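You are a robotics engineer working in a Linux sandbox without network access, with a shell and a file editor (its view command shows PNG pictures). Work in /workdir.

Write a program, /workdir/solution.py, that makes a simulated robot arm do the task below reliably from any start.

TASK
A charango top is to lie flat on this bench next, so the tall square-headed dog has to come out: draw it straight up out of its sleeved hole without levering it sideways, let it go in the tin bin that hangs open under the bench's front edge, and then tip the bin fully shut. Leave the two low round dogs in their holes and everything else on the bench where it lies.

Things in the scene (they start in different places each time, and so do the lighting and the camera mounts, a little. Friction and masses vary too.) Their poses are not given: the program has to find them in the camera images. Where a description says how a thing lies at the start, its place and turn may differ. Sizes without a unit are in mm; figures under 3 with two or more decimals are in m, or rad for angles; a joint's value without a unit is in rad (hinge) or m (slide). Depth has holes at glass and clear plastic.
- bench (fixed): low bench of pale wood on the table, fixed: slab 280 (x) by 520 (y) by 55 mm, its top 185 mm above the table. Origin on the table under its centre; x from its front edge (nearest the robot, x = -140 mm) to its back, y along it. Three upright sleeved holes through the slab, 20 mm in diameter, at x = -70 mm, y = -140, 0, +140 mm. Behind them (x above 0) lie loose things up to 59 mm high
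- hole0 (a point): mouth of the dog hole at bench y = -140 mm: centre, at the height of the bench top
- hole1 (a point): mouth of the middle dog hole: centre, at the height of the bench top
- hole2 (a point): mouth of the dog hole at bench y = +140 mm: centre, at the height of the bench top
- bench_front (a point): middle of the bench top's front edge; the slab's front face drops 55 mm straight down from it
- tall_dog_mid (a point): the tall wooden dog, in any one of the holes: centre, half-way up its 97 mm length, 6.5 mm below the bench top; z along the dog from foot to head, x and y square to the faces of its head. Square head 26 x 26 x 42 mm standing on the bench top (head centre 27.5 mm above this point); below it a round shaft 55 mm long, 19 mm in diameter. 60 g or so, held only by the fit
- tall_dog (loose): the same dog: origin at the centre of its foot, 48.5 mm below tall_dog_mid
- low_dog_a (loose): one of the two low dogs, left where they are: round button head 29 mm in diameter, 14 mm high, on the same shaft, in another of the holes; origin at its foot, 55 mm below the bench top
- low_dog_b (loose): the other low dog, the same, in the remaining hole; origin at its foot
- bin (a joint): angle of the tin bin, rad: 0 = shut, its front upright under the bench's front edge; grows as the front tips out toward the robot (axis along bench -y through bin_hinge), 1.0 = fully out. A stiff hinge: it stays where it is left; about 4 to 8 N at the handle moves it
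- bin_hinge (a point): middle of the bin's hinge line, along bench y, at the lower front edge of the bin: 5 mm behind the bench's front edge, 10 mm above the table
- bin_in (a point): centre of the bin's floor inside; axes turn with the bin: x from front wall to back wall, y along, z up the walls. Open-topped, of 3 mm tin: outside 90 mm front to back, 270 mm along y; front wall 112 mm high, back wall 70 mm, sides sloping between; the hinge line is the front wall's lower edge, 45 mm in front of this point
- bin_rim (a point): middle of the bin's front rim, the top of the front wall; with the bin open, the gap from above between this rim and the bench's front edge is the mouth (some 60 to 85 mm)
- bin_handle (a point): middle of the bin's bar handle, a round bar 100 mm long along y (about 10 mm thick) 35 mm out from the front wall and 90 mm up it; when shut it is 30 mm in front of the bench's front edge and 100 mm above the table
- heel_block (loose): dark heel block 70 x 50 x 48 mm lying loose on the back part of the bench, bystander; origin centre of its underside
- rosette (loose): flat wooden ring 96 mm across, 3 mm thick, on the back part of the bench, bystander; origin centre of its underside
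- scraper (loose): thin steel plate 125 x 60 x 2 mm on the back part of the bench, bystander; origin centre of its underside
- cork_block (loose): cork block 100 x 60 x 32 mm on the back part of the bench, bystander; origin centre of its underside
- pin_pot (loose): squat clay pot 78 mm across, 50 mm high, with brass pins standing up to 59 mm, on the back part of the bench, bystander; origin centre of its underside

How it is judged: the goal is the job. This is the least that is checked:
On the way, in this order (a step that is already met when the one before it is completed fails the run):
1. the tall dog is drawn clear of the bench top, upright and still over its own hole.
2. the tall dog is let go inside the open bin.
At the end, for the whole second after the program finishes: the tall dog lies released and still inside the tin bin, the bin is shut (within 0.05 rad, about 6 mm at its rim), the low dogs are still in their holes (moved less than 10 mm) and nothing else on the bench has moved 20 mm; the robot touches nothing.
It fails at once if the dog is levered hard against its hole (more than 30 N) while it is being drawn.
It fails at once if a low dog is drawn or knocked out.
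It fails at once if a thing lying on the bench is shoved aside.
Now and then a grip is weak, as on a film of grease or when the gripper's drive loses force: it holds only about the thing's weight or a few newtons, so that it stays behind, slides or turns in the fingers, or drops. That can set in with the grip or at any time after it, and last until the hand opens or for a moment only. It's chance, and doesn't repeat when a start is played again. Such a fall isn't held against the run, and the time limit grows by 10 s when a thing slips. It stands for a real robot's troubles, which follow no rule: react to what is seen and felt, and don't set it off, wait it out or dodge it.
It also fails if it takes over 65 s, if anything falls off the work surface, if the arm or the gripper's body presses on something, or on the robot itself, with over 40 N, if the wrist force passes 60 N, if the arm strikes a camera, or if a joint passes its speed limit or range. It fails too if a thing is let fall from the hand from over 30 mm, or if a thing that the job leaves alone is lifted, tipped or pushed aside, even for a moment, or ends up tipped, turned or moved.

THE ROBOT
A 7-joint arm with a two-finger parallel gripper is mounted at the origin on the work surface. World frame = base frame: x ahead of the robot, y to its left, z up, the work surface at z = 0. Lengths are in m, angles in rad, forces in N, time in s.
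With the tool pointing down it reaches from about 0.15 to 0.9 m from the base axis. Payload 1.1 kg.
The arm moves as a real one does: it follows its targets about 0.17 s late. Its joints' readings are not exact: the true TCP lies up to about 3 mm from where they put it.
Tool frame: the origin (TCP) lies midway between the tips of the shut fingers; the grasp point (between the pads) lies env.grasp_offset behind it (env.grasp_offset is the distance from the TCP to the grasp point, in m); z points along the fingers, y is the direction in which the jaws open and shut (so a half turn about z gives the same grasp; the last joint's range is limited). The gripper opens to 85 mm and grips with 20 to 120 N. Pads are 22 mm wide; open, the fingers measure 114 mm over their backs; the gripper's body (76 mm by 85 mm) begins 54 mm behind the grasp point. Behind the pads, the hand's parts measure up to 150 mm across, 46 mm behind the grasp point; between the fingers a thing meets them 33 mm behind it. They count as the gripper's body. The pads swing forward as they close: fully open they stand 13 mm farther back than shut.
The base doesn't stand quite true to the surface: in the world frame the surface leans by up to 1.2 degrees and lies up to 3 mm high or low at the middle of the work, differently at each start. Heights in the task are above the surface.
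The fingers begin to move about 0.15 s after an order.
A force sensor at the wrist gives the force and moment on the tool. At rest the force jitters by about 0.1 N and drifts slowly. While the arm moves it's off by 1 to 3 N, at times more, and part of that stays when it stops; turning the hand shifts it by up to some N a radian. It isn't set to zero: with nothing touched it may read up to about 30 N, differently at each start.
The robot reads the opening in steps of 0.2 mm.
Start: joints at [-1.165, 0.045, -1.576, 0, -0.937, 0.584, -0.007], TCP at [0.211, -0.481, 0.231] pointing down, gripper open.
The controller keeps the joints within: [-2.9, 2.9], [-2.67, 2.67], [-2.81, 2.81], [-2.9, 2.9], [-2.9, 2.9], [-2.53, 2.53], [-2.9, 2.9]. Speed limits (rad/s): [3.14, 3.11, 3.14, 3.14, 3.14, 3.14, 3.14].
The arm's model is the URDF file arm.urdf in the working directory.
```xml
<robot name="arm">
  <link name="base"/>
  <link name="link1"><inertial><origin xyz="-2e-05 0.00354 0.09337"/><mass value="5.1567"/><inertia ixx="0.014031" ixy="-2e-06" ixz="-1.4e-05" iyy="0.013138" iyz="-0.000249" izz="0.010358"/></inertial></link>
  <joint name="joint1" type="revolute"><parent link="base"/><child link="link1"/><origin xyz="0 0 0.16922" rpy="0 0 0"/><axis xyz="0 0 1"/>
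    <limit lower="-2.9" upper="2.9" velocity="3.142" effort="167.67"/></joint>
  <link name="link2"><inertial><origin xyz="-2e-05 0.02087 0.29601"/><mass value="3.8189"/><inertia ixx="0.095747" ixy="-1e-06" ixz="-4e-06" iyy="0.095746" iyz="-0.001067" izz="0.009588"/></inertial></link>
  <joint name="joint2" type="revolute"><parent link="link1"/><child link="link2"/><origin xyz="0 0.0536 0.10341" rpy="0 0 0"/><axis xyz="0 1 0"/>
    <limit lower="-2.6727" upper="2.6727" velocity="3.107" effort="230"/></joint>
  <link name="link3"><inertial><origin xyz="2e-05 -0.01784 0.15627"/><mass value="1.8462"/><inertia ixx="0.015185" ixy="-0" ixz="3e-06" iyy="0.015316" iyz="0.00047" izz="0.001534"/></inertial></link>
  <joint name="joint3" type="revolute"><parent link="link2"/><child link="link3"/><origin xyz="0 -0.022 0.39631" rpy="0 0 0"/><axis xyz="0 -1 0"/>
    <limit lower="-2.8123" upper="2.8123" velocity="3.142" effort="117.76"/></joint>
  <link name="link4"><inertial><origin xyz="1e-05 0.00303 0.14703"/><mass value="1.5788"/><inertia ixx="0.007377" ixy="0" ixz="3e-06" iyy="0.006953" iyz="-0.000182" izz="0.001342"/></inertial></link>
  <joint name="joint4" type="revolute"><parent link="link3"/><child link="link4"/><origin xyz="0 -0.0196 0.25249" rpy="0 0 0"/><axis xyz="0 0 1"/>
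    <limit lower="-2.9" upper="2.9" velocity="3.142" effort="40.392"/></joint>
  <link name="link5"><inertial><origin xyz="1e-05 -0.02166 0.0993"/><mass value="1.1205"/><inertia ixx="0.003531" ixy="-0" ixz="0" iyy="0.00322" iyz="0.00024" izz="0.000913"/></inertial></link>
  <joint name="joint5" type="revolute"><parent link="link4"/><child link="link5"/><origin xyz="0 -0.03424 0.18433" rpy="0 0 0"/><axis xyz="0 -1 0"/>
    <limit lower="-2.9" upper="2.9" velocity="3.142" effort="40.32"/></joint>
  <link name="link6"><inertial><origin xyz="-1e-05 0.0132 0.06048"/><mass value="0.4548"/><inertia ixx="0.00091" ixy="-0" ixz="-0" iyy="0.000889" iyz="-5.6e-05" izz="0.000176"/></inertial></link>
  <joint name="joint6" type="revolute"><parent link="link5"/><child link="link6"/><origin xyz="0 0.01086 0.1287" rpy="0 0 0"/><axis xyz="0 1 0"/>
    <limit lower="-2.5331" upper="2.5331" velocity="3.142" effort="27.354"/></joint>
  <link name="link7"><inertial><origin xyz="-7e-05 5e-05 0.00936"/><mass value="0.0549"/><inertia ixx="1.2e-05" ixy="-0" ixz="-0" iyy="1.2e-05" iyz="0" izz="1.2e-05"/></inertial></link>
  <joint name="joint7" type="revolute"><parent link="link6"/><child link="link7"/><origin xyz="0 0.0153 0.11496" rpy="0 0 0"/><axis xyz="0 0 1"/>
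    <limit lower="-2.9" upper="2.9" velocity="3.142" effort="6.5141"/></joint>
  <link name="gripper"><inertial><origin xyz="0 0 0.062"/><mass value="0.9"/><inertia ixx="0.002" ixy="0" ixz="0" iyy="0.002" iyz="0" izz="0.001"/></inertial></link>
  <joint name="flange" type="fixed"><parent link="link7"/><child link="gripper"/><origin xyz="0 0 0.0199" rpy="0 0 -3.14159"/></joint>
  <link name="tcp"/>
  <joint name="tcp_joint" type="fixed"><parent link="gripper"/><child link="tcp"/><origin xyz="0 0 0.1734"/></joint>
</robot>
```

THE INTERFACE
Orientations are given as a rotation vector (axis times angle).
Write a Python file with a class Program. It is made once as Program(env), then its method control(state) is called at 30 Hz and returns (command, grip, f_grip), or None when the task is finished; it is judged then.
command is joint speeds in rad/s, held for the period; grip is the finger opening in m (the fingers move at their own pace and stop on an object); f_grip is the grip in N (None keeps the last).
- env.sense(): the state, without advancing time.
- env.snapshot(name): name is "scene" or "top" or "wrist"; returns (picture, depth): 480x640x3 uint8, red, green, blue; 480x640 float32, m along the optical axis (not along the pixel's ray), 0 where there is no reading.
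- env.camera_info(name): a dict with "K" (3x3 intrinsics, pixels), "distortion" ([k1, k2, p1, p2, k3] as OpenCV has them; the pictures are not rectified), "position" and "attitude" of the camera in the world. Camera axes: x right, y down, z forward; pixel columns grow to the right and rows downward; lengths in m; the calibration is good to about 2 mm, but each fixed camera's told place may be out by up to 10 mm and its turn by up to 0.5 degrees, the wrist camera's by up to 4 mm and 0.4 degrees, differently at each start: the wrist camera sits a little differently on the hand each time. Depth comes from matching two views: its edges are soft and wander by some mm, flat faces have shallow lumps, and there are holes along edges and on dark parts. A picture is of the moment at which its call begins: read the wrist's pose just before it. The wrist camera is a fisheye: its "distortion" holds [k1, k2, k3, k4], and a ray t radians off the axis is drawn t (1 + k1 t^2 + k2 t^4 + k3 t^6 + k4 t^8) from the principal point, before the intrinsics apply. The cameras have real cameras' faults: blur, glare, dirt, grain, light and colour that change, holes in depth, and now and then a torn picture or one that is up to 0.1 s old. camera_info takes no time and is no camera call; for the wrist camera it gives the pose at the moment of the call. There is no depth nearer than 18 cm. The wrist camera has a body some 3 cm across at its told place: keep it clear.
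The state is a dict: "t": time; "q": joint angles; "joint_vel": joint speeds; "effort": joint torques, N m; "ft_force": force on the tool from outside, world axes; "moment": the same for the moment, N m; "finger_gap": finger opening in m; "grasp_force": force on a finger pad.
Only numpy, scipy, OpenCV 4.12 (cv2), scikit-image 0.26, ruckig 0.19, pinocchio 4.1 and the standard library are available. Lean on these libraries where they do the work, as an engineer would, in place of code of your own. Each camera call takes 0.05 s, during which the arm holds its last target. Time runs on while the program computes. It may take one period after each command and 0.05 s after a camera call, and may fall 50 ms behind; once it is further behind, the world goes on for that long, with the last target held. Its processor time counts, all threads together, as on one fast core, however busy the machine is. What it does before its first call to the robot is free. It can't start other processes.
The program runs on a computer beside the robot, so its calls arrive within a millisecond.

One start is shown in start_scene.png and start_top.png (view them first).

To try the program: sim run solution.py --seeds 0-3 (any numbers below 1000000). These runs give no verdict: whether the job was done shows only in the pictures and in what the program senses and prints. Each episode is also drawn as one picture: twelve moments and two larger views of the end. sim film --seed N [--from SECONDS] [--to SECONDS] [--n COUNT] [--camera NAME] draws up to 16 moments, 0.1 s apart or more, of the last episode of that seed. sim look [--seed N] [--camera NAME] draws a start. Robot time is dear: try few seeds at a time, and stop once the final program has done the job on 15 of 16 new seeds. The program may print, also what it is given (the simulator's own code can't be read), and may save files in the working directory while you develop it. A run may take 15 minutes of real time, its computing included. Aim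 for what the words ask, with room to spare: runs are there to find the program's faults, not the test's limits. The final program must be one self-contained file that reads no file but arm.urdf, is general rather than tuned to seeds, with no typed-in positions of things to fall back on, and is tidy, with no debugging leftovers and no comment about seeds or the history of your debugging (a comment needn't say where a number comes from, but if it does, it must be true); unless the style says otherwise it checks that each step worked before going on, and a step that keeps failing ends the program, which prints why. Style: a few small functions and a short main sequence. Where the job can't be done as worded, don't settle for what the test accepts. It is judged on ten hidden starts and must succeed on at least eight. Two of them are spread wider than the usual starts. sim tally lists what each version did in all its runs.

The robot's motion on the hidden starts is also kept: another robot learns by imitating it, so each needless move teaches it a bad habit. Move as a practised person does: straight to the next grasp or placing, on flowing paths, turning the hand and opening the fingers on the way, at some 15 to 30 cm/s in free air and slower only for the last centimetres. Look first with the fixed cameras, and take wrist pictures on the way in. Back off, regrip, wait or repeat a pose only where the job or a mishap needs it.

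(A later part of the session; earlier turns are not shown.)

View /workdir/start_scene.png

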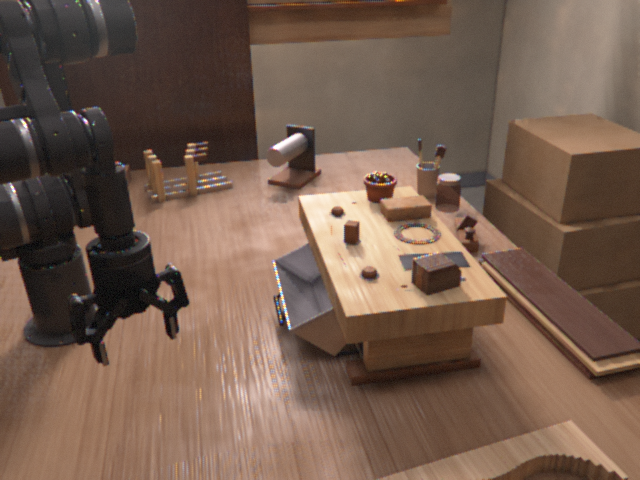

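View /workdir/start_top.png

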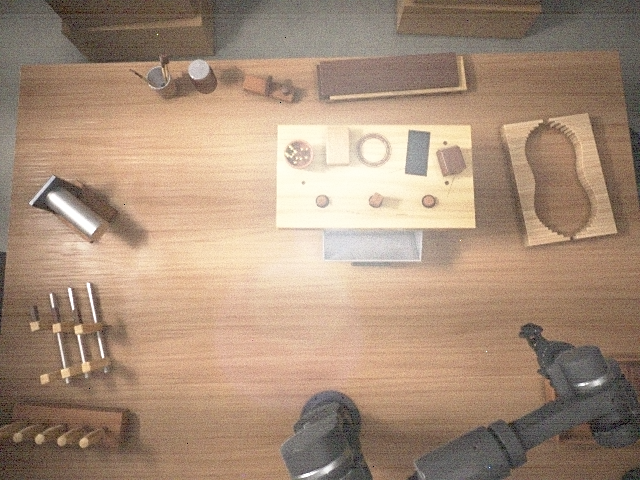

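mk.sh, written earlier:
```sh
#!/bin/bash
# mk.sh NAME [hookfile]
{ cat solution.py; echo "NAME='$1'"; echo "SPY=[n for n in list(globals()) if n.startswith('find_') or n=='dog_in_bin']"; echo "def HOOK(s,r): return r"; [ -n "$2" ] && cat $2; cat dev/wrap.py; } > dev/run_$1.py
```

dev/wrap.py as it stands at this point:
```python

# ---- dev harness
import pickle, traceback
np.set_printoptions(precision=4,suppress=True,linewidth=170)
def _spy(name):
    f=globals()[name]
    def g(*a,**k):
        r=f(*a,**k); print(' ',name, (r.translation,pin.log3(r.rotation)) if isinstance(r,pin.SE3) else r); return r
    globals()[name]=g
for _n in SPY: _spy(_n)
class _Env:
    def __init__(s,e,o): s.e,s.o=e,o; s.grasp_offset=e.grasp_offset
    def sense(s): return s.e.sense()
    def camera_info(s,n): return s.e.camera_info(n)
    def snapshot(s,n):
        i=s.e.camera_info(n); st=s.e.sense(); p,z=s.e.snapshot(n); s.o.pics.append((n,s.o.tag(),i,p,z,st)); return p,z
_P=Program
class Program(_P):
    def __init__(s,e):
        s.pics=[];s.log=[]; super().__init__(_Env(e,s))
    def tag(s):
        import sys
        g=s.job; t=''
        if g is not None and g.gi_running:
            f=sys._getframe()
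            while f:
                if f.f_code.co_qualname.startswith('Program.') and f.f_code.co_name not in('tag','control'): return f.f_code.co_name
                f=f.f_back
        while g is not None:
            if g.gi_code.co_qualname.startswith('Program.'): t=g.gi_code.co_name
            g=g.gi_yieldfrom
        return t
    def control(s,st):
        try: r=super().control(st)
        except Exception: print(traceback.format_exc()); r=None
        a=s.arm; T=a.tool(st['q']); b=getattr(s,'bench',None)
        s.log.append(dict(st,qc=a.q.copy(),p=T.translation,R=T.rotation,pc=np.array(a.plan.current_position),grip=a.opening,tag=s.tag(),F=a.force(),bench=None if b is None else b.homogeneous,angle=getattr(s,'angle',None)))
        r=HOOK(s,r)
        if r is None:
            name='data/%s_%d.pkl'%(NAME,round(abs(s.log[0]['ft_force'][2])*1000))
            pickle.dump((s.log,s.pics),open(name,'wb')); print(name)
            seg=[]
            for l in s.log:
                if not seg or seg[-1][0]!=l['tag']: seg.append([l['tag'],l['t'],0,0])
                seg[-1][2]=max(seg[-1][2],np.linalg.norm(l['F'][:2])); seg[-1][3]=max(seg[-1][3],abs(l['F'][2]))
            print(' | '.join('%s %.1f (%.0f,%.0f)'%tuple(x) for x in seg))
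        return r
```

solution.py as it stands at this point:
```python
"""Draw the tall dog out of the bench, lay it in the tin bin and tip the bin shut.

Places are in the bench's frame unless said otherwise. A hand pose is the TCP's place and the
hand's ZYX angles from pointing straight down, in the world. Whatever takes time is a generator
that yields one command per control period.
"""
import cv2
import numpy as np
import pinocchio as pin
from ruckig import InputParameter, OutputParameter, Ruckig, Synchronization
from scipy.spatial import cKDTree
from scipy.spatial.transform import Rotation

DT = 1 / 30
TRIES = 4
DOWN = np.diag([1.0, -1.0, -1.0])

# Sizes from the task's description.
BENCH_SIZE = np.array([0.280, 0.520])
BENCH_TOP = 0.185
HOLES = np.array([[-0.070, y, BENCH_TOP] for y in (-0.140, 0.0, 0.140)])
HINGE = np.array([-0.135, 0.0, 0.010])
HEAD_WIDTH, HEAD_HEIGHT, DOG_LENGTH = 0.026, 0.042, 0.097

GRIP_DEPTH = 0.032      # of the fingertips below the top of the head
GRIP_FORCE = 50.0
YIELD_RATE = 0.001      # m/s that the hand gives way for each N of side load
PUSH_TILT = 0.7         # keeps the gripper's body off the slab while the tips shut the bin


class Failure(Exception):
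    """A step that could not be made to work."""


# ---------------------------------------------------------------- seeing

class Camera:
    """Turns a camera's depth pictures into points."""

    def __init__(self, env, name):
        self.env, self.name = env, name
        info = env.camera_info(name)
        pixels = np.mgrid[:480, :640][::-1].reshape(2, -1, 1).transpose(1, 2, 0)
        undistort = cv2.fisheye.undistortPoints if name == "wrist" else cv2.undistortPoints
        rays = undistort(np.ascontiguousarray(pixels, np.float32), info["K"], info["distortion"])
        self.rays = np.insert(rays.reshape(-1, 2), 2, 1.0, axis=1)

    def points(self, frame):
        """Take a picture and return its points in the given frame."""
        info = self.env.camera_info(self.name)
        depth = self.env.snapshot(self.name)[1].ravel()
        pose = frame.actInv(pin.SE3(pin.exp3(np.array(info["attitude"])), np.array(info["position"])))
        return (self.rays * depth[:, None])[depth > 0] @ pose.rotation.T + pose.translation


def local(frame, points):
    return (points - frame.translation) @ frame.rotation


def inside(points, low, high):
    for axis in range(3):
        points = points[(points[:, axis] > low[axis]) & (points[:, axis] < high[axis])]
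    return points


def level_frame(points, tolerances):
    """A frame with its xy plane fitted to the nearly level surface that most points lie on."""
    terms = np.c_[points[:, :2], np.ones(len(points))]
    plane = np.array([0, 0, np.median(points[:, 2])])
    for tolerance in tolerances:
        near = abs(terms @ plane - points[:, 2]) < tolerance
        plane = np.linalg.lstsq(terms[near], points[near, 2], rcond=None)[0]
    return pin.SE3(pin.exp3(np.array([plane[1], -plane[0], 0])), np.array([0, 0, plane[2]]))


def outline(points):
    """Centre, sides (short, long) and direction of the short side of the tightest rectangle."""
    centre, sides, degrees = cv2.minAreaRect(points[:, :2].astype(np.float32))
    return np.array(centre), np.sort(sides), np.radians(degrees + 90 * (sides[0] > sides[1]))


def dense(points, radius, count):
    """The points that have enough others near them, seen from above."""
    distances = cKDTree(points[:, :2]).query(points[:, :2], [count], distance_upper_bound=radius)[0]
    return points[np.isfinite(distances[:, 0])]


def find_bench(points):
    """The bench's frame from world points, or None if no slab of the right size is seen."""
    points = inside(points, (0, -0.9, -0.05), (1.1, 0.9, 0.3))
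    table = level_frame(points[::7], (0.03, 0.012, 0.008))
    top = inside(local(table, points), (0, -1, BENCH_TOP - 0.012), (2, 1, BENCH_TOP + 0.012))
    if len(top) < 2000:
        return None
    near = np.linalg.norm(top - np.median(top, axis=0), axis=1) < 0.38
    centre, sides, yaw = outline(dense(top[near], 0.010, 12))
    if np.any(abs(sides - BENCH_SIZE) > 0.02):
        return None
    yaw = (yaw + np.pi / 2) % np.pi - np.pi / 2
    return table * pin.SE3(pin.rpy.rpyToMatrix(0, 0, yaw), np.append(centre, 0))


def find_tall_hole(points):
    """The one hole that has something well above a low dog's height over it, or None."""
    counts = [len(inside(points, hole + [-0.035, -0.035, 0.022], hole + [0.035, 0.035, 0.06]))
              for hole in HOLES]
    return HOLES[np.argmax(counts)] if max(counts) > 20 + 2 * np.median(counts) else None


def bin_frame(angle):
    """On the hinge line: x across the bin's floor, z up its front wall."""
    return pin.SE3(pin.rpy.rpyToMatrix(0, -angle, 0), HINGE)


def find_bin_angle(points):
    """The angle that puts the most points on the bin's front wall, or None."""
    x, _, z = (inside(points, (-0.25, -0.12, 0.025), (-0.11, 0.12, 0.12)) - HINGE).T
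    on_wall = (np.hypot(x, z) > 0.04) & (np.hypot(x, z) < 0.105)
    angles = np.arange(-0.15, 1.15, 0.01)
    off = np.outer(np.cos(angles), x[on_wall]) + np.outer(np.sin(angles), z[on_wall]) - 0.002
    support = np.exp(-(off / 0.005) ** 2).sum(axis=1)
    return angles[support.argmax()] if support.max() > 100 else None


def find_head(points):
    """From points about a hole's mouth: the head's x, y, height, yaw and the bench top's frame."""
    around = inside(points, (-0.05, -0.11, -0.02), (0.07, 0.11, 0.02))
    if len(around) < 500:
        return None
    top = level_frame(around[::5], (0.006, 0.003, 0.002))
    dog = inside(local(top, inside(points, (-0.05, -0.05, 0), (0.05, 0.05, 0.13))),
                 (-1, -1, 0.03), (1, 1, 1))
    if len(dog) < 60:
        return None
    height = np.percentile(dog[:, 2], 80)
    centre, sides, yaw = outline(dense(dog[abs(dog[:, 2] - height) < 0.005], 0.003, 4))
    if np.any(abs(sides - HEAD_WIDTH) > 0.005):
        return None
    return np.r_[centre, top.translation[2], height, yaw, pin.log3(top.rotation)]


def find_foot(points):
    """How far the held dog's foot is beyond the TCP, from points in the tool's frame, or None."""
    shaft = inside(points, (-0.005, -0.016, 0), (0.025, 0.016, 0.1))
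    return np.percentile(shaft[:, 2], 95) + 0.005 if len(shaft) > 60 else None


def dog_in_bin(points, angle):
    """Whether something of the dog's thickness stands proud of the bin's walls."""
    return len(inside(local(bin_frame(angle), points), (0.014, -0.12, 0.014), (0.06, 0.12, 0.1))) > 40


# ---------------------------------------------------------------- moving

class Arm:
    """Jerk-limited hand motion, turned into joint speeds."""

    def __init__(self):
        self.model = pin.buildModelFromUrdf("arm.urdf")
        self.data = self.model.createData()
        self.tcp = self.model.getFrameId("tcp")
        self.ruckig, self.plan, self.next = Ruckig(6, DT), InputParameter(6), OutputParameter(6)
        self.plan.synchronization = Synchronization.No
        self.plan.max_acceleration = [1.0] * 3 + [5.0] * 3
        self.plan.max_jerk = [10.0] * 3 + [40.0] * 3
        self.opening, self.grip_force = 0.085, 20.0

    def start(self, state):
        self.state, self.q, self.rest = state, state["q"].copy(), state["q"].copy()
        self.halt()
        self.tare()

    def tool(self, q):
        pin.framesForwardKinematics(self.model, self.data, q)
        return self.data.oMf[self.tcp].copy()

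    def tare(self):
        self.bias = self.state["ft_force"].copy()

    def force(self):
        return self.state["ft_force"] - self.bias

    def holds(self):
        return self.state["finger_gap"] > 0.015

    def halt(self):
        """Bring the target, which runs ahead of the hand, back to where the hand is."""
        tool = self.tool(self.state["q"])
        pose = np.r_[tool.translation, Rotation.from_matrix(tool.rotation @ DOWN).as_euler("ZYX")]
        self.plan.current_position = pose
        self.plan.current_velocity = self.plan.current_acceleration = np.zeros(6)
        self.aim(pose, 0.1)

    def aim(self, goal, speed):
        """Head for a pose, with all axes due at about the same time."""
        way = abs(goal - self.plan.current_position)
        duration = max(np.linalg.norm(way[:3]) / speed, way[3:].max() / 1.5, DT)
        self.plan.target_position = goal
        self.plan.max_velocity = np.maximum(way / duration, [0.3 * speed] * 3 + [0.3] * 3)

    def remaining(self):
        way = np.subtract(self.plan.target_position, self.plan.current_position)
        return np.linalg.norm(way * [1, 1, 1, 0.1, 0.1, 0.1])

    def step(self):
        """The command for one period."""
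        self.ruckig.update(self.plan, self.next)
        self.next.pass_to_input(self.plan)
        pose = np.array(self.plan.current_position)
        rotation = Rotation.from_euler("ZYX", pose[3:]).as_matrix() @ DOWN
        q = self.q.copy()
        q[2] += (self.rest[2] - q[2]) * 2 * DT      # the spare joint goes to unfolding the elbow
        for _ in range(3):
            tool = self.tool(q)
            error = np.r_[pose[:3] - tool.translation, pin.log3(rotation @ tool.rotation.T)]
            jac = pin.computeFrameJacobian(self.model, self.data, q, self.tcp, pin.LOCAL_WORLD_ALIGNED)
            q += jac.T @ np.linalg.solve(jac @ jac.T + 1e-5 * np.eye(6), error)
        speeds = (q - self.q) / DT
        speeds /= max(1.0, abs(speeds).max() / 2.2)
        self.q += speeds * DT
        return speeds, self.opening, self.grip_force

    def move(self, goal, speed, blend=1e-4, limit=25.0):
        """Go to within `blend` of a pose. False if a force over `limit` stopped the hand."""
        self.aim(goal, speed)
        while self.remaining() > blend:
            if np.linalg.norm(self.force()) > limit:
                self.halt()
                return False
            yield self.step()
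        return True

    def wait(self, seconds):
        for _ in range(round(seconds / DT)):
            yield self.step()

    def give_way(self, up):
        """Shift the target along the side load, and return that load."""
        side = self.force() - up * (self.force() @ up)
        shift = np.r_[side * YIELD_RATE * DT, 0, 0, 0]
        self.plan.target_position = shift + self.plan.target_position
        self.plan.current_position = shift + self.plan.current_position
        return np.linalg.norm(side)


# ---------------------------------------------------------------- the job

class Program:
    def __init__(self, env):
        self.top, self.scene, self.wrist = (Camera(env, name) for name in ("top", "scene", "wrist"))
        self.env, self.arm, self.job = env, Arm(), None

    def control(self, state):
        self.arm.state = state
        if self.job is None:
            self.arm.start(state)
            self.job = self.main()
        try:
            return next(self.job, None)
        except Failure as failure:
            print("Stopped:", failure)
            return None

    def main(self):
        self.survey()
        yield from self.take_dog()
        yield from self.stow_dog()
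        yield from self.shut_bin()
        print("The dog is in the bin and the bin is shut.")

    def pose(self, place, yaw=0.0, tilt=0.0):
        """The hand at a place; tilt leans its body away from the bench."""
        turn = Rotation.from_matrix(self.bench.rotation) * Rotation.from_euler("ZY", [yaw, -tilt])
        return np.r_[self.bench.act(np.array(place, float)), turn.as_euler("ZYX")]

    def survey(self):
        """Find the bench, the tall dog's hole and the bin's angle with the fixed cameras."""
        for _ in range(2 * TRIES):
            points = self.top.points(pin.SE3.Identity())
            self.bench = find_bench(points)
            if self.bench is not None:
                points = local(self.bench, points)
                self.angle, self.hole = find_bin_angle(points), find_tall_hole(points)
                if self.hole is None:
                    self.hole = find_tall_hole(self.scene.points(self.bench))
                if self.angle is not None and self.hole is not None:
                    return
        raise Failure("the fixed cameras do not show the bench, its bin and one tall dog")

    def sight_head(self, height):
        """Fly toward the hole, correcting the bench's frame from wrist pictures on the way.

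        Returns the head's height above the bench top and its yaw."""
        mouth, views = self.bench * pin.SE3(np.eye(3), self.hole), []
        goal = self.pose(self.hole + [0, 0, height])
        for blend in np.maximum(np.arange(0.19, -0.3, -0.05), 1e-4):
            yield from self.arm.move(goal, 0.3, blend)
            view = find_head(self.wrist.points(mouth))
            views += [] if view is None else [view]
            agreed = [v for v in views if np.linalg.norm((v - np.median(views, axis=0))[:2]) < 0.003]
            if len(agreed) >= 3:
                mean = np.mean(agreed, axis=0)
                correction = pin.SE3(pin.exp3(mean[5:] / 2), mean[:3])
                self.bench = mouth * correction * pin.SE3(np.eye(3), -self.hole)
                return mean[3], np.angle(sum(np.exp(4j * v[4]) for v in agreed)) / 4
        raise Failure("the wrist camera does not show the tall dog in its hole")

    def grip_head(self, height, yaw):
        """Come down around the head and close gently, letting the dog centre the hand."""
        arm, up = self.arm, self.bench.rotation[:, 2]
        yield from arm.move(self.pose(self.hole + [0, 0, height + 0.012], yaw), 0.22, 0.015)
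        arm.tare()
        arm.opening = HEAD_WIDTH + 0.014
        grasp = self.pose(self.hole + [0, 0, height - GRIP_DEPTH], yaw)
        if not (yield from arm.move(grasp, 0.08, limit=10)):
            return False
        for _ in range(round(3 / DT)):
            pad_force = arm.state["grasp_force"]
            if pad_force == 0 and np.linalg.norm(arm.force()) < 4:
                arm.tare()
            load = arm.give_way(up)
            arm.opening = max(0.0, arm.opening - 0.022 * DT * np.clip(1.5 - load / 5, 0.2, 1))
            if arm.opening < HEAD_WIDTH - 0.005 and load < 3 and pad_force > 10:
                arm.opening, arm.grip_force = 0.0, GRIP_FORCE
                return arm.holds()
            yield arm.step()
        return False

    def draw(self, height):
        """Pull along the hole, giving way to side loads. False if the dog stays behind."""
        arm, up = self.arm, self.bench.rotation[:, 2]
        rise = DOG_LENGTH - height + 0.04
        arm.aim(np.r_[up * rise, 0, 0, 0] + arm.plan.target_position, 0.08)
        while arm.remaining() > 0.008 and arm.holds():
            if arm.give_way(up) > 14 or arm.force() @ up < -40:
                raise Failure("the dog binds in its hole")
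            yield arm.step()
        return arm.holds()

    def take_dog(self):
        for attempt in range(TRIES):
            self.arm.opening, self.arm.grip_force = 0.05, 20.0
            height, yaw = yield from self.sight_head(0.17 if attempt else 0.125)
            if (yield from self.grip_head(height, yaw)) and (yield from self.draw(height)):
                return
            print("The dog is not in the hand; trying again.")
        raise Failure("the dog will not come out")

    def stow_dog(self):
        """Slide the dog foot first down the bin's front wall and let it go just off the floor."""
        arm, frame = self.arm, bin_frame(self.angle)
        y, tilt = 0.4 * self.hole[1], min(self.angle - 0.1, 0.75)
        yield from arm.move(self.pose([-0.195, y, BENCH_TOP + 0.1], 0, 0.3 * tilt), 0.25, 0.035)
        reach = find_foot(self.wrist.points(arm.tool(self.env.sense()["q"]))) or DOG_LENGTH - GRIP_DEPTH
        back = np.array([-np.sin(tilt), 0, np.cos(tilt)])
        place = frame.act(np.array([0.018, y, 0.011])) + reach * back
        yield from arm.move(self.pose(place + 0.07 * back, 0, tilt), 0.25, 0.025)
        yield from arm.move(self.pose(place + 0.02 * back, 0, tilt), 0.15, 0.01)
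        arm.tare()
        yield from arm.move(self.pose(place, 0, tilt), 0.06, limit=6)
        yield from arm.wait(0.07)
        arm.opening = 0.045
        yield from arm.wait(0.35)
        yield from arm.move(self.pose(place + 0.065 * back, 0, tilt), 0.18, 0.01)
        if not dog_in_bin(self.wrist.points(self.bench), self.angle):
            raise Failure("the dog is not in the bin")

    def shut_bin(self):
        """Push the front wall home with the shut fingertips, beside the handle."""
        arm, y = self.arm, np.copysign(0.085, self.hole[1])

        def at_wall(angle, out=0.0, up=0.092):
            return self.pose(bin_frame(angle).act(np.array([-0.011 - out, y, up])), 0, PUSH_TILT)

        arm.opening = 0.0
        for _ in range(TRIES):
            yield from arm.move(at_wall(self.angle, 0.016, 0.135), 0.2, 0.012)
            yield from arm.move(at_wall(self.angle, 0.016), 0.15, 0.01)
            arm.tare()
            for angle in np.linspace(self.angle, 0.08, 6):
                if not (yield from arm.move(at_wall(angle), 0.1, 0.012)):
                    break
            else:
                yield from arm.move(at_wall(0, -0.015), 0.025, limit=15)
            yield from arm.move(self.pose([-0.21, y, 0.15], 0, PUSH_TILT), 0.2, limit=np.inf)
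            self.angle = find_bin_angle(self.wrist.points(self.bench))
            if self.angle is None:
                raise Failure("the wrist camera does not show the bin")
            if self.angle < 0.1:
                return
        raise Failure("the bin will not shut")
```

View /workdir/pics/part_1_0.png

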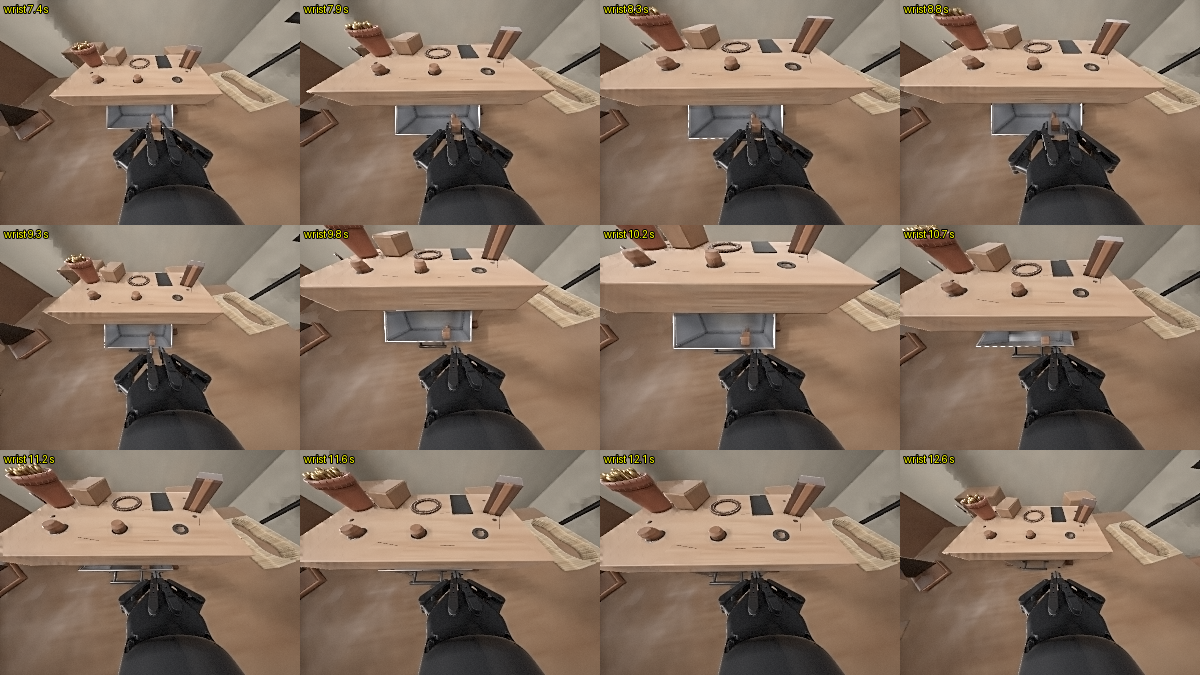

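```bash
cd /workdir; python - <<'E'
s=open('solution.py').read()
a=s.index('class Arm:'); b=s.index('# ---------------------------------------------------------------- the job')
s=s[:a]+'''class Arm:
    """Runs the hand along rounded paths at a jerk-limited pace and gives the joint speeds."""

    def __init__(self):
        self.model = pin.buildModelFromUrdf("arm.urdf")
        self.data = self.model.createData()
        self.tcp = self.model.getFrameId("tcp")
        self.ruckig, self.pace, self.next = Ruckig(1, DT), InputParameter(1), OutputParameter(1)
        self.pace.max_acceleration, self.pace.max_jerk = [1.0], [12.0]
        self.opening, self.grip_force = 0.085, 20.0

    def start(self, state):
        self.state, self.q, self.rest = state, state["q"].copy(), state["q"].copy()
        self.halt()
        self.tare()

    def tool(self, q):
        pin.framesForwardKinematics(self.model, self.data, q)
        return self.data.oMf[self.tcp].copy()

    def tare(self):
        self.bias = self.state["ft_force"].copy()

    def force(self):
        return self.state["ft_force"] - self.bias

    def holds(self):
        return self.state["finger_gap"] > 0.015

    def halt(self):
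        """Bring the target, which runs ahead of the hand, back to where the hand is."""
        tool = self.tool(self.state["q"])
        self.pose = np.r_[tool.translation, Rotation.from_matrix(tool.rotation @ DOWN).as_euler("ZYX")]
        self.velocity = np.zeros(6)
        self.pace.current_velocity = self.pace.current_acceleration = [0.0]
        self.plan([self.pose], 0.1)

    def plan(self, poses, speed, exit_speed=0.0):
        """Lay a path that carries on from the present motion and rounds off all but the last pose."""
        corners = np.array([self.pose, self.pose + 0.1 * self.velocity, *poses])
        knots = np.r_[0, 0, np.linspace(0, 1, len(corners) - 1), 1, 1]
        self.path = BSpline(knots, corners, 2)(np.linspace(0, 1, 400))
        steps = np.linalg.norm(np.diff(self.path, axis=0) * [1, 1, 1, 0.15, 0.15, 0.15], axis=1)
        self.along = np.r_[0, np.cumsum(steps)]
        self.pace.current_position, self.pace.target_position = [0.0], [self.along[-1]]
        self.pace.max_velocity, self.pace.target_velocity = [speed], [exit_speed]

    def remaining(self):
        return self.along[-1] - self.pace.current_position[0]

    def step(self):
        """The command for one period."""
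        self.ruckig.update(self.pace, self.next)
        self.next.pass_to_input(self.pace)
        pose = np.array([np.interp(self.pace.current_position[0], self.along, axis) for axis in self.path.T])
        self.pose, self.velocity = pose, (pose - self.pose) / DT
        rotation = Rotation.from_euler("ZYX", pose[3:]).as_matrix() @ DOWN
        q = self.q + POSTURE_RATE * (self.rest - self.q) * np.linalg.norm(self.velocity[:3]) * DT
        for _ in range(3):
            tool = self.tool(q)
            error = np.r_[pose[:3] - tool.translation, pin.log3(rotation @ tool.rotation.T)]
            jac = pin.computeFrameJacobian(self.model, self.data, q, self.tcp, pin.LOCAL_WORLD_ALIGNED)
            q += jac.T @ np.linalg.solve(jac @ jac.T + 1e-5 * np.eye(6), error)
        speeds = (q - self.q) / DT
        speeds /= max(1.0, abs(speeds).max() / 2.2)
        self.q += speeds * DT
        return speeds, self.opening, self.grip_force

    def run(self, short=1e-5, limit=20.0):
        """Follow the path to `short` of its end. False if a force over `limit` stopped the hand."""
        while self.remaining() > short:
            if np.linalg.norm(self.force()) > limit:
                self.halt()
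                return False
            yield self.step()
        return True

    def move(self, poses, speed, exit_speed=0.0, limit=20.0):
        self.plan(poses, speed, exit_speed)
        return (yield from self.run(max(exit_speed * DT, 1e-5), limit))

    def wait(self, seconds):
        for _ in range(round(seconds / DT)):
            yield self.step()

    def give_way(self, up):
        """Shift the path along the side load, and return that load."""
        side = self.force() - up * (self.force() @ up)
        self.path[:, :3] += side * YIELD_RATE * DT
        return np.linalg.norm(side)


'''+s[b:]
s=s.replace("Ruckig, Synchronization","Ruckig\nfrom scipy.interpolate import BSpline")
s=s.replace("PUSH_TILT =","POSTURE_RATE = np.array([0, 0, 0, 0, 0, 0, 0.])\nPUSH_TILT =")
s=s.replace('''        goal = self.pose(self.hole + [0, 0, height])
        for blend in np.maximum(np.arange(0.19, -0.3, -0.05), 1e-4):
            yield from self.arm.move(goal, 0.3, blend)
''','''        goal = self.pose(self.hole + [0, 0, height])
        self.arm.plan([np.r_[(self.arm.pose[:2] + goal[:2]) / 2, goal[2:]], goal], 0.3)
        for short in np.arange(0.2, -0.3, -0.05):
            yield from self.arm.run(max(short, 1e-5), limit=np.inf)
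''')
a=s.index('        yield from arm.move(self.pose(self.hole + [0, 0, height + 0.012]'); b=s.index('        for _ in range(round(3 / DT))')
s=s[:a]+'''        over, near, around = (self.pose(self.hole + [0, 0, height + z], yaw)
                              for z in (0.055, 0.015, -GRIP_DEPTH))
        yield from arm.move([over, near], 0.3, 0.1, limit=np.inf)
        arm.tare()
        arm.opening = HEAD_WIDTH + 0.014
        if not (yield from arm.move([around], 0.1, limit=10)):
            return False
'''+s[b:]
s=s.replace('''        rise = DOG_LENGTH - height + 0.04
        arm.aim(np.r_[up * rise, 0, 0, 0] + arm.plan.target_position, 0.08)
        while arm.remaining() > 0.008 and arm.holds():''','''        arm.plan([arm.pose + np.r_[up * (DOG_LENGTH - height + 0.025), 0, 0, 0]], 0.09, 0.09)
        while arm.remaining() > 0.003 and arm.holds():''')
a=s.index('    def stow_dog')
s=s[:a]+'''    def stow_dog(self):
        """Lower the dog through the mouth, leaning it to the front wall, and let go just off the floor."""
        arm, y, tilt = self.arm, 0.4 * self.hole[1], min(self.angle - 0.1, 0.75)
        top = BENCH_TOP + 0.105
        yield from arm.move([self.pose([*self.hole[:2], top]), self.pose([-0.185, y, top], 0, 0.1),
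                             self.pose([-0.185, y, top - 0.06], 0, 0.2)], 0.25, 0.25)
        reach = find_foot(self.wrist.points(arm.tool(self.env.sense()["q"]))) or DOG_LENGTH - GRIP_DEPTH
        back = np.array([-np.sin(tilt), 0, np.cos(tilt)])
        place = bin_frame(self.angle).act(np.array([0.018, y, 0.010])) + reach * back
        yield from arm.move([self.pose([-0.185, y, place[2] + 0.08], 0, 0.65 * tilt),
                             self.pose(place + [-0.004, 0, 0.025], 0, tilt)], 0.25, 0.06)
        arm.tare()
        yield from arm.move([self.pose(place, 0, tilt)], 0.06, limit=6)
        yield from arm.wait(0.07)
        arm.opening = 0.045
        yield from arm.wait(0.2)
        yield from arm.move([self.pose(place + 0.055 * back, 0, tilt)], 0.18, 0.15)
        if not dog_in_bin(self.wrist.points(self.bench), self.angle):
            raise Failure("the dog is not in the bin")

    def shut_bin(self):
        """Push the front wall home with the shut fingertips, beside the handle."""
        arm, y = self.arm, np.copysign(0.085, self.hole[1])

        def at_wall(angle, out=0.0, up=0.092):
            return self.pose(bin_frame(angle).act(np.array([-0.006 - out, y, up])), 0, PUSH_TILT)

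        arm.opening = 0.0
        for _ in range(TRIES):
            arc = [at_wall(angle) for angle in np.linspace(self.angle, 0.06, 6)]
            yield from arm.move([at_wall(self.angle, -0.02, 0.15), at_wall(self.angle, 0.03, 0.135),
                                 at_wall(self.angle, 0.03), at_wall(self.angle, 0.015)], 0.18, 0.1)
            arm.tare()
            if (yield from arm.move(arc, 0.1, 0.01)):
                arm.tare()
                yield from arm.move([at_wall(0, -0.012)], 0.01, limit=7)
            yield from arm.move([self.pose([-0.21, y, 0.14], 0, PUSH_TILT)], 0.2, limit=np.inf)
            self.angle = find_bin_angle(self.wrist.points(self.bench))
            if self.angle is None:
                raise Failure("the wrist camera does not show the bin")
            if self.angle < 0.1:
                return
        raise Failure("the bin will not shut")
'''
open('solution.py','w').write(s)
E
sed -i 's/np.array(a.plan.current_position)/a.pose.copy()/' dev/wrap.py
cat > dev/kin.py <<'E'
"""kinematic stand-in: lagged arm, perfect perception"""
import sys; sys.path.insert(0,'.')
import solution as S, numpy as np, pinocchio as pin, itertools, io, contextlib
np.set_printoptions(precision=2,suppress=True,linewidth=170)
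class Cam:
    def __init__(s,*a):pass
    def points(s,f): return np.zeros((1,3))
S.Camera=Cam
def episode(x,y,yaw,hole,ang,hy):
    b=pin.SE3(pin.rpy.rpyToMatrix(0,0,yaw),np.array([x,y,0.]))
    angs=iter([ang,0.])
    S.find_bench=lambda p:b; S.find_tall_hole=lambda p:S.HOLES[hole]; S.find_bin_angle=lambda p:next(angs)
    S.find_head=lambda p:np.r_[0,0,0,.042,hy,0,0,0]; S.find_foot=lambda p:.065; S.dog_in_bin=lambda *a:True
    q=np.array([-1.165,0.045,-1.576,0,-0.937,0.584,-0.007]); tg=q.copy(); H=[q.copy()]*3
    st=dict(q=q,ft_force=np.zeros(3),finger_gap=.085,grasp_force=0)
    class E:
        grasp_offset=.0187
        def sense(s): return st
    P=S.Program(E()); L=[]
    for k in range(900):
        with contextlib.redirect_stdout(io.StringIO()): r=P.control(st)
        if r is None: break
        tg=tg+r[0]*S.DT; H.append(tg); q=q+(H[-3]-q)*.28
        T=b.actInv(P.arm.tool(q)); err=np.linalg.norm(P.arm.tool(tg).translation-P.arm.pose[:3])
        f=np.zeros(3)
        if T.translation[2]<.12 and T.translation[0]>-.141: f=np.array([-20.,0,0])
        st=dict(q=q,ft_force=f,finger_gap=max(r[1],.0255),grasp_force=20*(r[1]<.025))
        j=[P.arm.data.oMi[i].translation.copy() for i in (5,6)]
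        L.append((q.copy(),r[0],T,err,min(np.hypot(*p[:2]) for p in j),r[1]))
    return L
if __name__=='__main__':
  rng=np.random.default_rng(0)
  C=[(rng.uniform(.59,.77),rng.uniform(-.2,.2),rng.uniform(-.28,.28),rng.integers(3),rng.uniform(.6,.97),rng.uniform(-.78,.78)) for _ in range(40)]
  for rate in eval(sys.argv[1]):
    S.POSTURE_RATE=np.array(rate,float); R=[]
    for c in C:
        L=episode(*c); Q=np.array([l[0] for l in L]); V=np.array([l[1] for l in L])
        R.append(np.r_[abs(Q).max(0),abs(V).max(),max(l[3] for l in L)*1000,min(l[4] for l in L),abs(np.diff(Q,axis=0)).sum(),len(L)/30])
    R=np.array(R); print(rate,'\n max',R.max(0),'\n med',np.median(R,0),'minrad',R[:,9].min())
E
OMP_NUM_THREADS=1 python dev/kin.py "[[0]*7,[0,0,0,10,0,0,0],[0,0,10,0,0,0,0],[0,0,0,0,0,10,0],[0,0,0,0,10,0,0],[0,0,5,10,5,5,0],[0,0,10,10,10,0,0],[0,0,0,10,20,0,0]]"
```

```text
[0, 0, 0, 0, 0, 0, 0] 
 max [ 1.2   1.06  2.78  1.05  1.1   1.04  1.94  2.2   2.3   0.41 16.14 12.5 ] 
 med [ 1.17  0.55  2.51  0.87  1.03  0.77  1.36  1.91  0.    0.23 13.38 11.3 ] minrad 0.08353552196502176
[0, 0, 0, 10, 0, 0, 0] 
 max [ 1.21  1.12  2.81  1.05  1.1   1.04  1.94  2.2   2.29  0.42 16.11 12.5 ] 
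 med [ 1.17  0.55  2.53  0.86  1.03  0.77  1.35  1.88  0.    0.22 13.38 11.3 ] minrad 0.07480568380023171
[0, 0, 10, 0, 0, 0, 0] 
 max [ 1.22  0.87  2.72  1.1   1.34  1.41  1.95  2.2   1.25  0.37 16.3  12.5 ] 
 med [ 1.17  0.5   2.49  0.88  1.06  0.93  1.36  1.84  0.    0.23 13.58 11.3 ] minrad 0.11390536784685164
[0, 0, 0, 0, 0, 10, 0] 
 max [ 1.17  1.25  2.87  1.06  1.24  0.85  1.91  2.2   1.77  0.4  16.49 12.5 ] 
 med [ 1.17  0.61  2.63  0.85  1.09  0.68  1.27  1.74  0.    0.19 13.67 11.3 ] minrad 0.05939821602586855
[0, 0, 0, 0, 10, 0, 0] 
 max [ 1.22  1.02  2.77  1.07  1.04  0.96  1.95  2.2   3.08  0.43 16.78 12.5 ] 
 med [ 1.17  0.52  2.46  0.88  0.99  0.79  1.41  2.02  0.    0.25 13.57 11.3 ] minrad 0.08866777136789658
[0, 0, 5, 10, 5, 5, 0] 
 max [ 1.2   1.12  2.81  1.05  1.07  1.03  1.94  2.2   2.28  0.42 16.07 12.5 ] 
 med [ 1.17  0.56  2.52  0.86  1.02  0.76  1.34  1.88  0.    0.22 13.36 11.3 ] minrad 0.07545860264337882
[0, 0, 10, 10, 10, 0, 0] 
 max [ 1.23  0.96  2.75  1.07  1.18  1.13  1.96  2.2   3.08  0.44 16.68 12.5 ] 
 med [ 1.17  0.49  2.44  0.89  1.04  0.83  1.43  2.07  0.    0.25 13.88 11.3 ] minrad 0.09809791200648908
[0, 0, 0, 10, 20, 0, 0] 
 max [ 1.22  1.04  2.78  1.07  1.01  0.93  1.95  2.2   3.33  0.44 16.7  12.5 ] 
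 med [ 1.17  0.52  2.45  0.88  0.98  0.78  1.41  2.08  0.    0.25 13.7  11.3 ] minrad 0.08584088260553224
```

```bash
cd /workdir; sed -i 's/^PUSH_TILT = 0.7 /PUSH_TILT = 0.62/; s/min(self.angle - 0.1, 0.75)/min(self.angle - 0.1, PUSH_TILT)/' solution.py
sed -i 's/min(np.hypot(\*p\[:2\]) for p in j)/min(np.linalg.norm(p-[0,0,min(p[2],.273)]) for p in j)/' dev/kin.py
OMP_NUM_THREADS=1 python dev/kin.py "[[0]*7,[0,0,5,0,0,0,0],[0,0,10,0,0,0,0],[0,0,10,10,10,0,0],[0,0,20,10,5,0,0]]"
cat > dev/kin2.py <<'E'
import sys; sys.path.insert(0,'dev')
from kin import *
import cv2
ims=[]
for ang,hole in ((.6,0),(.76,1),(.95,2)):
    L=episode(.68,0,0,hole,ang,.4)
    im=np.full((700,520,3),255,np.uint8); px=lambda p:(int((p[0]+.29)*2000),int(690-p[2]*2000))
    cv2.rectangle(im,px([-.14,0,.185]),px([0,0,.13]),(0,150,200),2)
    F=S.bin_frame(ang); cv2.polylines(im,[np.array([px(F.act(np.array(p))) for p in ([0,0,.112],[0,0,0.],[.09,0,0],[.09,0,.07])])],False,(0,0,0),3)
    rel=next(k for k in range(len(L)) if L[k][5]==.045 and k>130); gr=next(k for k in range(len(L)) if L[k][5]==0)
    for k,l in enumerate(L):
        T=l[2]; cv2.circle(im,px(T.translation),2,(0,0,255),-1)
        poly=lambda pts,c:cv2.polylines(im,[np.array([px(T.act(np.array([x,0,z]))) for x,z in pts])],True,c,1)
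        if k%4==0 and k>gr:
            if k<rel+4: poly([(-.0095,.065),(.0095,.065),(.0095,.01),(.013,.01),(.013,-.032),(-.013,-.032),(-.013,.01),(-.0095,.01)],(0,160,0))
            else: poly([(-.011,0),(.011,0),(.011,-.04),(-.011,-.04)],(255,0,0))
        if k>gr:
            for p in ([.038,0,-.073],[.02,0,-.045],[-.02,0,-.045]): cv2.circle(im,px(T.act(np.array(p))),1,(200,0,200),-1)
    ims.append(im)
cv2.imwrite('dev/a.png',np.hstack(ims))
E
python dev/kin2.py
```

View /workdir/dev/a.png

```text
[0, 0, 0, 0, 0, 0, 0] 
 max [ 1.17  0.92  2.7   0.81  1.1   1.04  1.8   1.87  0.    0.48 14.37 12.53] 
 med [ 1.17  0.53  2.42  0.65  1.03  0.77  1.07  1.63  0.    0.3  12.2  11.3 ] minrad 0.16787707868986318
[0, 0, 5, 0, 0, 0, 0] 
 max [ 1.17  0.83  2.65  0.84  1.18  1.25  1.81  1.87  0.    0.45 14.37 12.53] 
 med [ 1.17  0.51  2.42  0.65  1.04  0.86  1.11  1.64  0.    0.3  12.19 11.3 ] minrad 0.17813228681377577
[0, 0, 10, 0, 0, 0, 0] 
 max [ 1.17  0.75  2.62  0.87  1.38  1.41  1.81  1.87  0.    0.43 14.69 12.53] 
 med [ 1.17  0.49  2.4   0.67  1.08  0.93  1.13  1.64  0.    0.3  12.39 11.3 ] minrad 0.17717061993049552
[0, 0, 10, 10, 10, 0, 0] 
 max [ 1.17  0.83  2.65  0.81  1.18  1.13  1.82  1.87  0.    0.51 14.49 12.53] 
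 med [ 1.17  0.45  2.33  0.69  1.08  0.83  1.17  1.64  0.    0.32 12.41 11.3 ] minrad 0.17819074481726735
[0, 0, 20, 10, 5, 0, 0] 
 max [ 1.18  0.72  2.61  0.81  1.45  1.38  1.84  1.87  0.    0.5  15.37 12.53] 
 med [ 1.17  0.41  2.31  0.7   1.26  0.95  1.22  1.65  0.    0.32 12.78 11.3 ] minrad 0.17689554519117037
```

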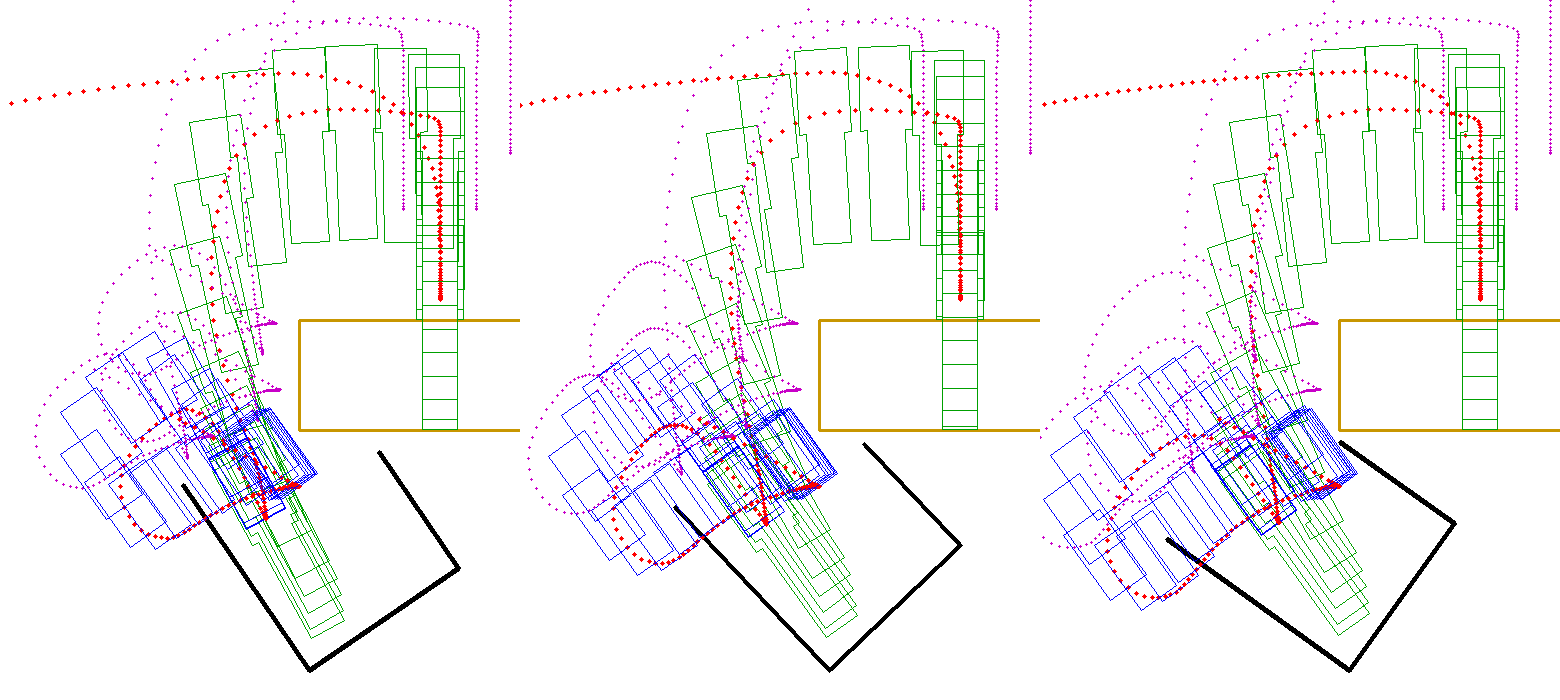

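```bash
cd /workdir; python - <<'E'
s=open('solution.py').read()
s=s.replace("POSTURE_RATE = np.array([0, 0, 0, 0, 0, 0, 0.])\n","")
s=s.replace("        q = self.q + POSTURE_RATE * (self.rest - self.q) * np.linalg.norm(self.velocity[:3]) * DT\n","""        q = self.q.copy()
        # The spare joint goes to keeping the elbow near its starting bend.
        q[2] += 5 * (self.elbow - q[2]) * np.linalg.norm(self.velocity[:3]) * DT
""").replace('self.rest = state, state["q"].copy(), state["q"].copy()','self.elbow = state, state["q"].copy(), state["q"][2]').replace("PUSH_TILT = 0.62","PUSH_TILT = 0.65")
open('solution.py','w').write(s)
E
dev/mk.sh b; sim run dev/run_b.py --seeds 2-9
```

```text
seed 2: ran (12.67 s, 0.12 s of it while the program computed)
  peaks (forces smoothed over 0.04 s; joint_speed as a share of its limit): {'wrist_N': 19.63, 'joint_speed': 0.49}
  printed:
      find_bench (array([ 0.6785, -0.0053,  0.0065]), array([ 0.0153, -0.0055, -0.1259]))
      find_bin_angle 0.7700000000000008
      find_tall_hole [-0.07  -0.14   0.185]
      find_head [-0.0111 -0.0033 -0.0076  0.042   2.5924 -0.0002  0.0039  0.    ]
      find_head [-0.0107 -0.0027 -0.0077  0.0423  2.6297 -0.0009  0.0047 -0.    ]
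      find_head [-0.01   -0.0017 -0.0077  0.0422  2.5486 -0.0007  0.0032 -0.    ]
      find_foot 0.09621107079641142
      dog_in_bin True
      find_bin_angle 0.030000000000000165
    The dog is in the bin and the bin is shut.
    data/b_8689.pkl
    sight_head 0.1 (2,2) | grip_head 2.0 (6,8) | draw 4.2 (3,12) | stow_dog 5.2 (3,2) | shut_bin 8.1 (16,15) | main 11.3 (1,4)
seed 3: ran (13.01 s, 0.19 s of it while the program computed)
  peaks (forces smoothed over 0.04 s; joint_speed as a share of its limit): {'wrist_N': 19.13, 'joint_speed': 0.37}
  printed:
      find_bench (array([ 0.7189, -0.0179, -0.0001]), array([-0.0001, -0.0179,  0.0376]))
      find_bin_angle 0.8100000000000008
      find_tall_hole [-0.07   0.14   0.185]
      find_head [ 0.0004  0.0096  0.0022  0.0421  1.2379  0.0119  0.0005 -0.    ]
      find_head [0.0005 0.0094 0.0019 0.0425 2.7514 0.0123 0.002  0.    ]
      find_head [ 0.0008  0.0096  0.0017  0.0424  2.8157  0.0128  0.0002 -0.    ]
      find_foot 0.09661217921995957
      dog_in_bin True
      find_bin_angle 0.06000000000000019
    The dog is in the bin and the bin is shut.
    data/b_397.pkl
    sight_head 0.1 (2,2) | grip_head 2.8 (3,3) | draw 4.8 (3,9) | stow_dog 5.8 (2,3) | shut_bin 8.6 (16,15) | main 11.7 (3,4)
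seed 4: ran (12.51 s, 0.12 s of it while the program computed)
  peaks (forces smoothed over 0.04 s; joint_speed as a share of its limit): {'wrist_N': 19.89, 'joint_speed': 0.38}
  printed:
      find_bench (array([ 0.6653, -0.0257,  0.0003]), array([-0.0019,  0.0128, -0.1373]))
      find_bin_angle 0.7700000000000008
      find_tall_hole [-0.07   0.     0.185]
      find_head [ 0.0068 -0.0031 -0.0021  0.0422  2.7453  0.0033  0.0003 -0.    ]
      find_head [ 0.0068 -0.0033 -0.0024  0.0424  2.7479  0.0037  0.0014  0.    ]
      find_head [ 0.0079 -0.0026 -0.0026  0.0424  2.8015  0.0034  0.0028  0.    ]
      find_foot 0.10095980617684147
      dog_in_bin True
      find_bin_angle 0.010000000000000148
    The dog is in the bin and the bin is shut.
    data/b_2226.pkl
    sight_head 0.1 (2,2) | grip_head 2.3 (2,2) | draw 4.3 (2,6) | stow_dog 5.3 (2,3) | shut_bin 8.0 (17,13) | main 11.2 (2,3)
seed 5: ran (12.14 s, 0.12 s of it while the program computed)
  peaks (forces smoothed over 0.04 s; joint_speed as a share of its limit): {'wrist_N': 18.58, 'joint_speed': 0.47}
  printed:
      find_bench (array([0.6608, 0.128 , 0.0012]), array([ 0.0182,  0.0025, -0.064 ]))
      find_bin_angle 0.7100000000000007
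      find_tall_hole [-0.07  -0.14   0.185]
      find_head [ 0.0047 -0.0019 -0.0032  0.0425  2.5988  0.0019 -0.0029 -0.    ]
      find_head [ 0.0051 -0.0014 -0.0035  0.0424  2.6341  0.0022 -0.0016 -0.    ]
      find_head [ 0.0053 -0.0006 -0.0036  0.0426  0.9953  0.0023 -0.0006 -0.    ]
      find_foot 0.10050392667099681
      dog_in_bin True
      find_bin_angle 0.030000000000000165
    The dog is in the bin and the bin is shut.
    data/b_1419.pkl
    sight_head 0.1 (2,2) | grip_head 2.3 (2,1) | draw 4.4 (2,6) | stow_dog 5.3 (2,2) | shut_bin 8.2 (15,13) | main 10.8 (2,2)
seed 6: ran (12.24 s, 0.17 s of it while the program computed)
  peaks (forces smoothed over 0.04 s; joint_speed as a share of its limit): {'wrist_N': 17.92, 'joint_speed': 0.32}
  printed:
      find_bench (array([ 0.6448, -0.1518,  0.002 ]), array([-0.0013,  0.0131, -0.0205]))
      find_bin_angle 0.6800000000000007
      find_tall_hole [-0.07  -0.14   0.185]
      find_head None
      find_head [-0.0013  0.005   0.0011  0.0421  2.9803  0.0109  0.0012 -0.    ]
      find_head [-0.      0.0054  0.0009  0.0423  1.3437  0.0103  0.0026 -0.    ]
      find_head [-0.      0.0055  0.0008  0.0424  2.9383  0.011   0.003  -0.    ]
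      find_foot 0.09787530619499514
      dog_in_bin True
      find_bin_angle 0.020000000000000157
    The dog is in the bin and the bin is shut.
    data/b_891.pkl
    sight_head 0.0 (2,1) | grip_head 1.9 (6,13) | draw 4.1 (5,17) | stow_dog 5.1 (2,2) | shut_bin 7.8 (15,13) | main 10.8 (1,3)
seed 7: ran (14.32 s, 1.03 s of it while the program computed)
  peaks (forces smoothed over 0.04 s; joint_speed as a share of its limit): {'wrist_N': 19.09, 'joint_speed': 0.46}
  printed:
      find_bench (array([0.699 , 0.1322, 0.0062]), array([ 0.0163, -0.0158, -0.0726]))
      find_bin_angle 0.8000000000000008
      find_tall_hole [-0.07   0.14   0.185]
      find_head [ 0.0008 -0.001  -0.0023  0.0422  0.3819  0.003   0.0133 -0.    ]
      find_head [ 0.0015  0.0001 -0.0022  0.0423  0.372   0.0025  0.0149 -0.    ]
      find_head [ 0.0018 -0.0007 -0.0023  0.0425  0.3785  0.0022  0.0149 -0.    ]
      find_foot 0.09831857828798979
      dog_in_bin True
      find_bin_angle 0.040000000000000174
    The dog is in the bin and the bin is shut.
    data/b_771.pkl
    sight_head 0.9 (2,2) | grip_head 4.0 (1,1) | draw 6.1 (4,6) | stow_dog 7.0 (2,2) | shut_bin 9.8 (17,12) | main 13.0 (2,4)
seed 8: ran (13.21 s, 0.59 s of it while the program computed)
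  peaks (forces smoothed over 0.04 s; joint_speed as a share of its limit): {'wrist_N': 22.5, 'joint_speed': 0.37}
  printed:
      find_bench (array([0.6647, 0.1303, 0.0082]), array([-0.003 ,  0.0075,  0.0869]))
      find_bin_angle 0.8300000000000008
      find_tall_hole [-0.07  -0.14   0.185]
      find_head [ 0.0012  0.0056 -0.0094  0.0421  1.2747  0.0012  0.0013  0.    ]
      find_head [ 0.002   0.0066 -0.0094  0.0424  2.9547  0.0017  0.0026  0.    ]
      find_head [ 0.0026  0.0069 -0.0094  0.0421  2.9732  0.0019  0.0019 -0.    ]
      find_foot 0.09744329520480086
      dog_in_bin True
      find_bin_angle 0.040000000000000174
    The dog is in the bin and the bin is shut.
    data/b_5066.pkl
    sight_head 0.5 (2,1) | grip_head 2.8 (8,7) | draw 5.0 (3,13) | stow_dog 5.9 (2,2) | shut_bin 8.7 (18,17) | main 11.9 (2,3)
seed 9: ran (13.53 s, 0.58 s of it while the program computed)
  peaks (forces smoothed over 0.04 s; joint_speed as a share of its limit): {'wrist_N': 21.74, 'joint_speed': 0.44}
  printed:
      find_bench (array([ 0.6596, -0.006 , -0.0028]), array([-0.0077,  0.0127,  0.0838]))
      find_bin_angle 0.8500000000000009
      find_tall_hole [-0.07   0.     0.185]
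      find_head [-0.01   -0.0029  0.0016  0.0423  0.438   0.0027 -0.0029  0.    ]
      find_head [-0.0093 -0.0032  0.0013  0.0425  0.4741  0.0035 -0.0019  0.    ]
      find_head [-0.0101 -0.0022  0.0011  0.0424  0.5154  0.0037 -0.0018  0.    ]
      find_foot 0.09691006667471622
      dog_in_bin True
      find_bin_angle 0.05000000000000018
    The dog is in the bin and the bin is shut.
    data/b_4558.pkl
    sight_head 0.5 (2,1) | grip_head 2.8 (9,15) | draw 5.2 (5,13) | stow_dog 6.1 (3,2) | shut_bin 8.9 (18,16) | main 12.2 (1,2)
seed 2 drawn, picture: /workdir/pics/film_22_2.png
seed 3 drawn, picture: /workdir/pics/film_22_3.png
seed 4 drawn, picture: /workdir/pics/film_22_4.png
seed 5 drawn, picture: /workdir/pics/film_22_5.png
seed 6 drawn, picture: /workdir/pics/film_22_6.png
seed 7 drawn, picture: /workdir/pics/film_22_7.png
seed 8 drawn, picture: /workdir/pics/film_22_8.png
seed 9 drawn, picture: /workdir/pics/film_22_9.png
8 run
```

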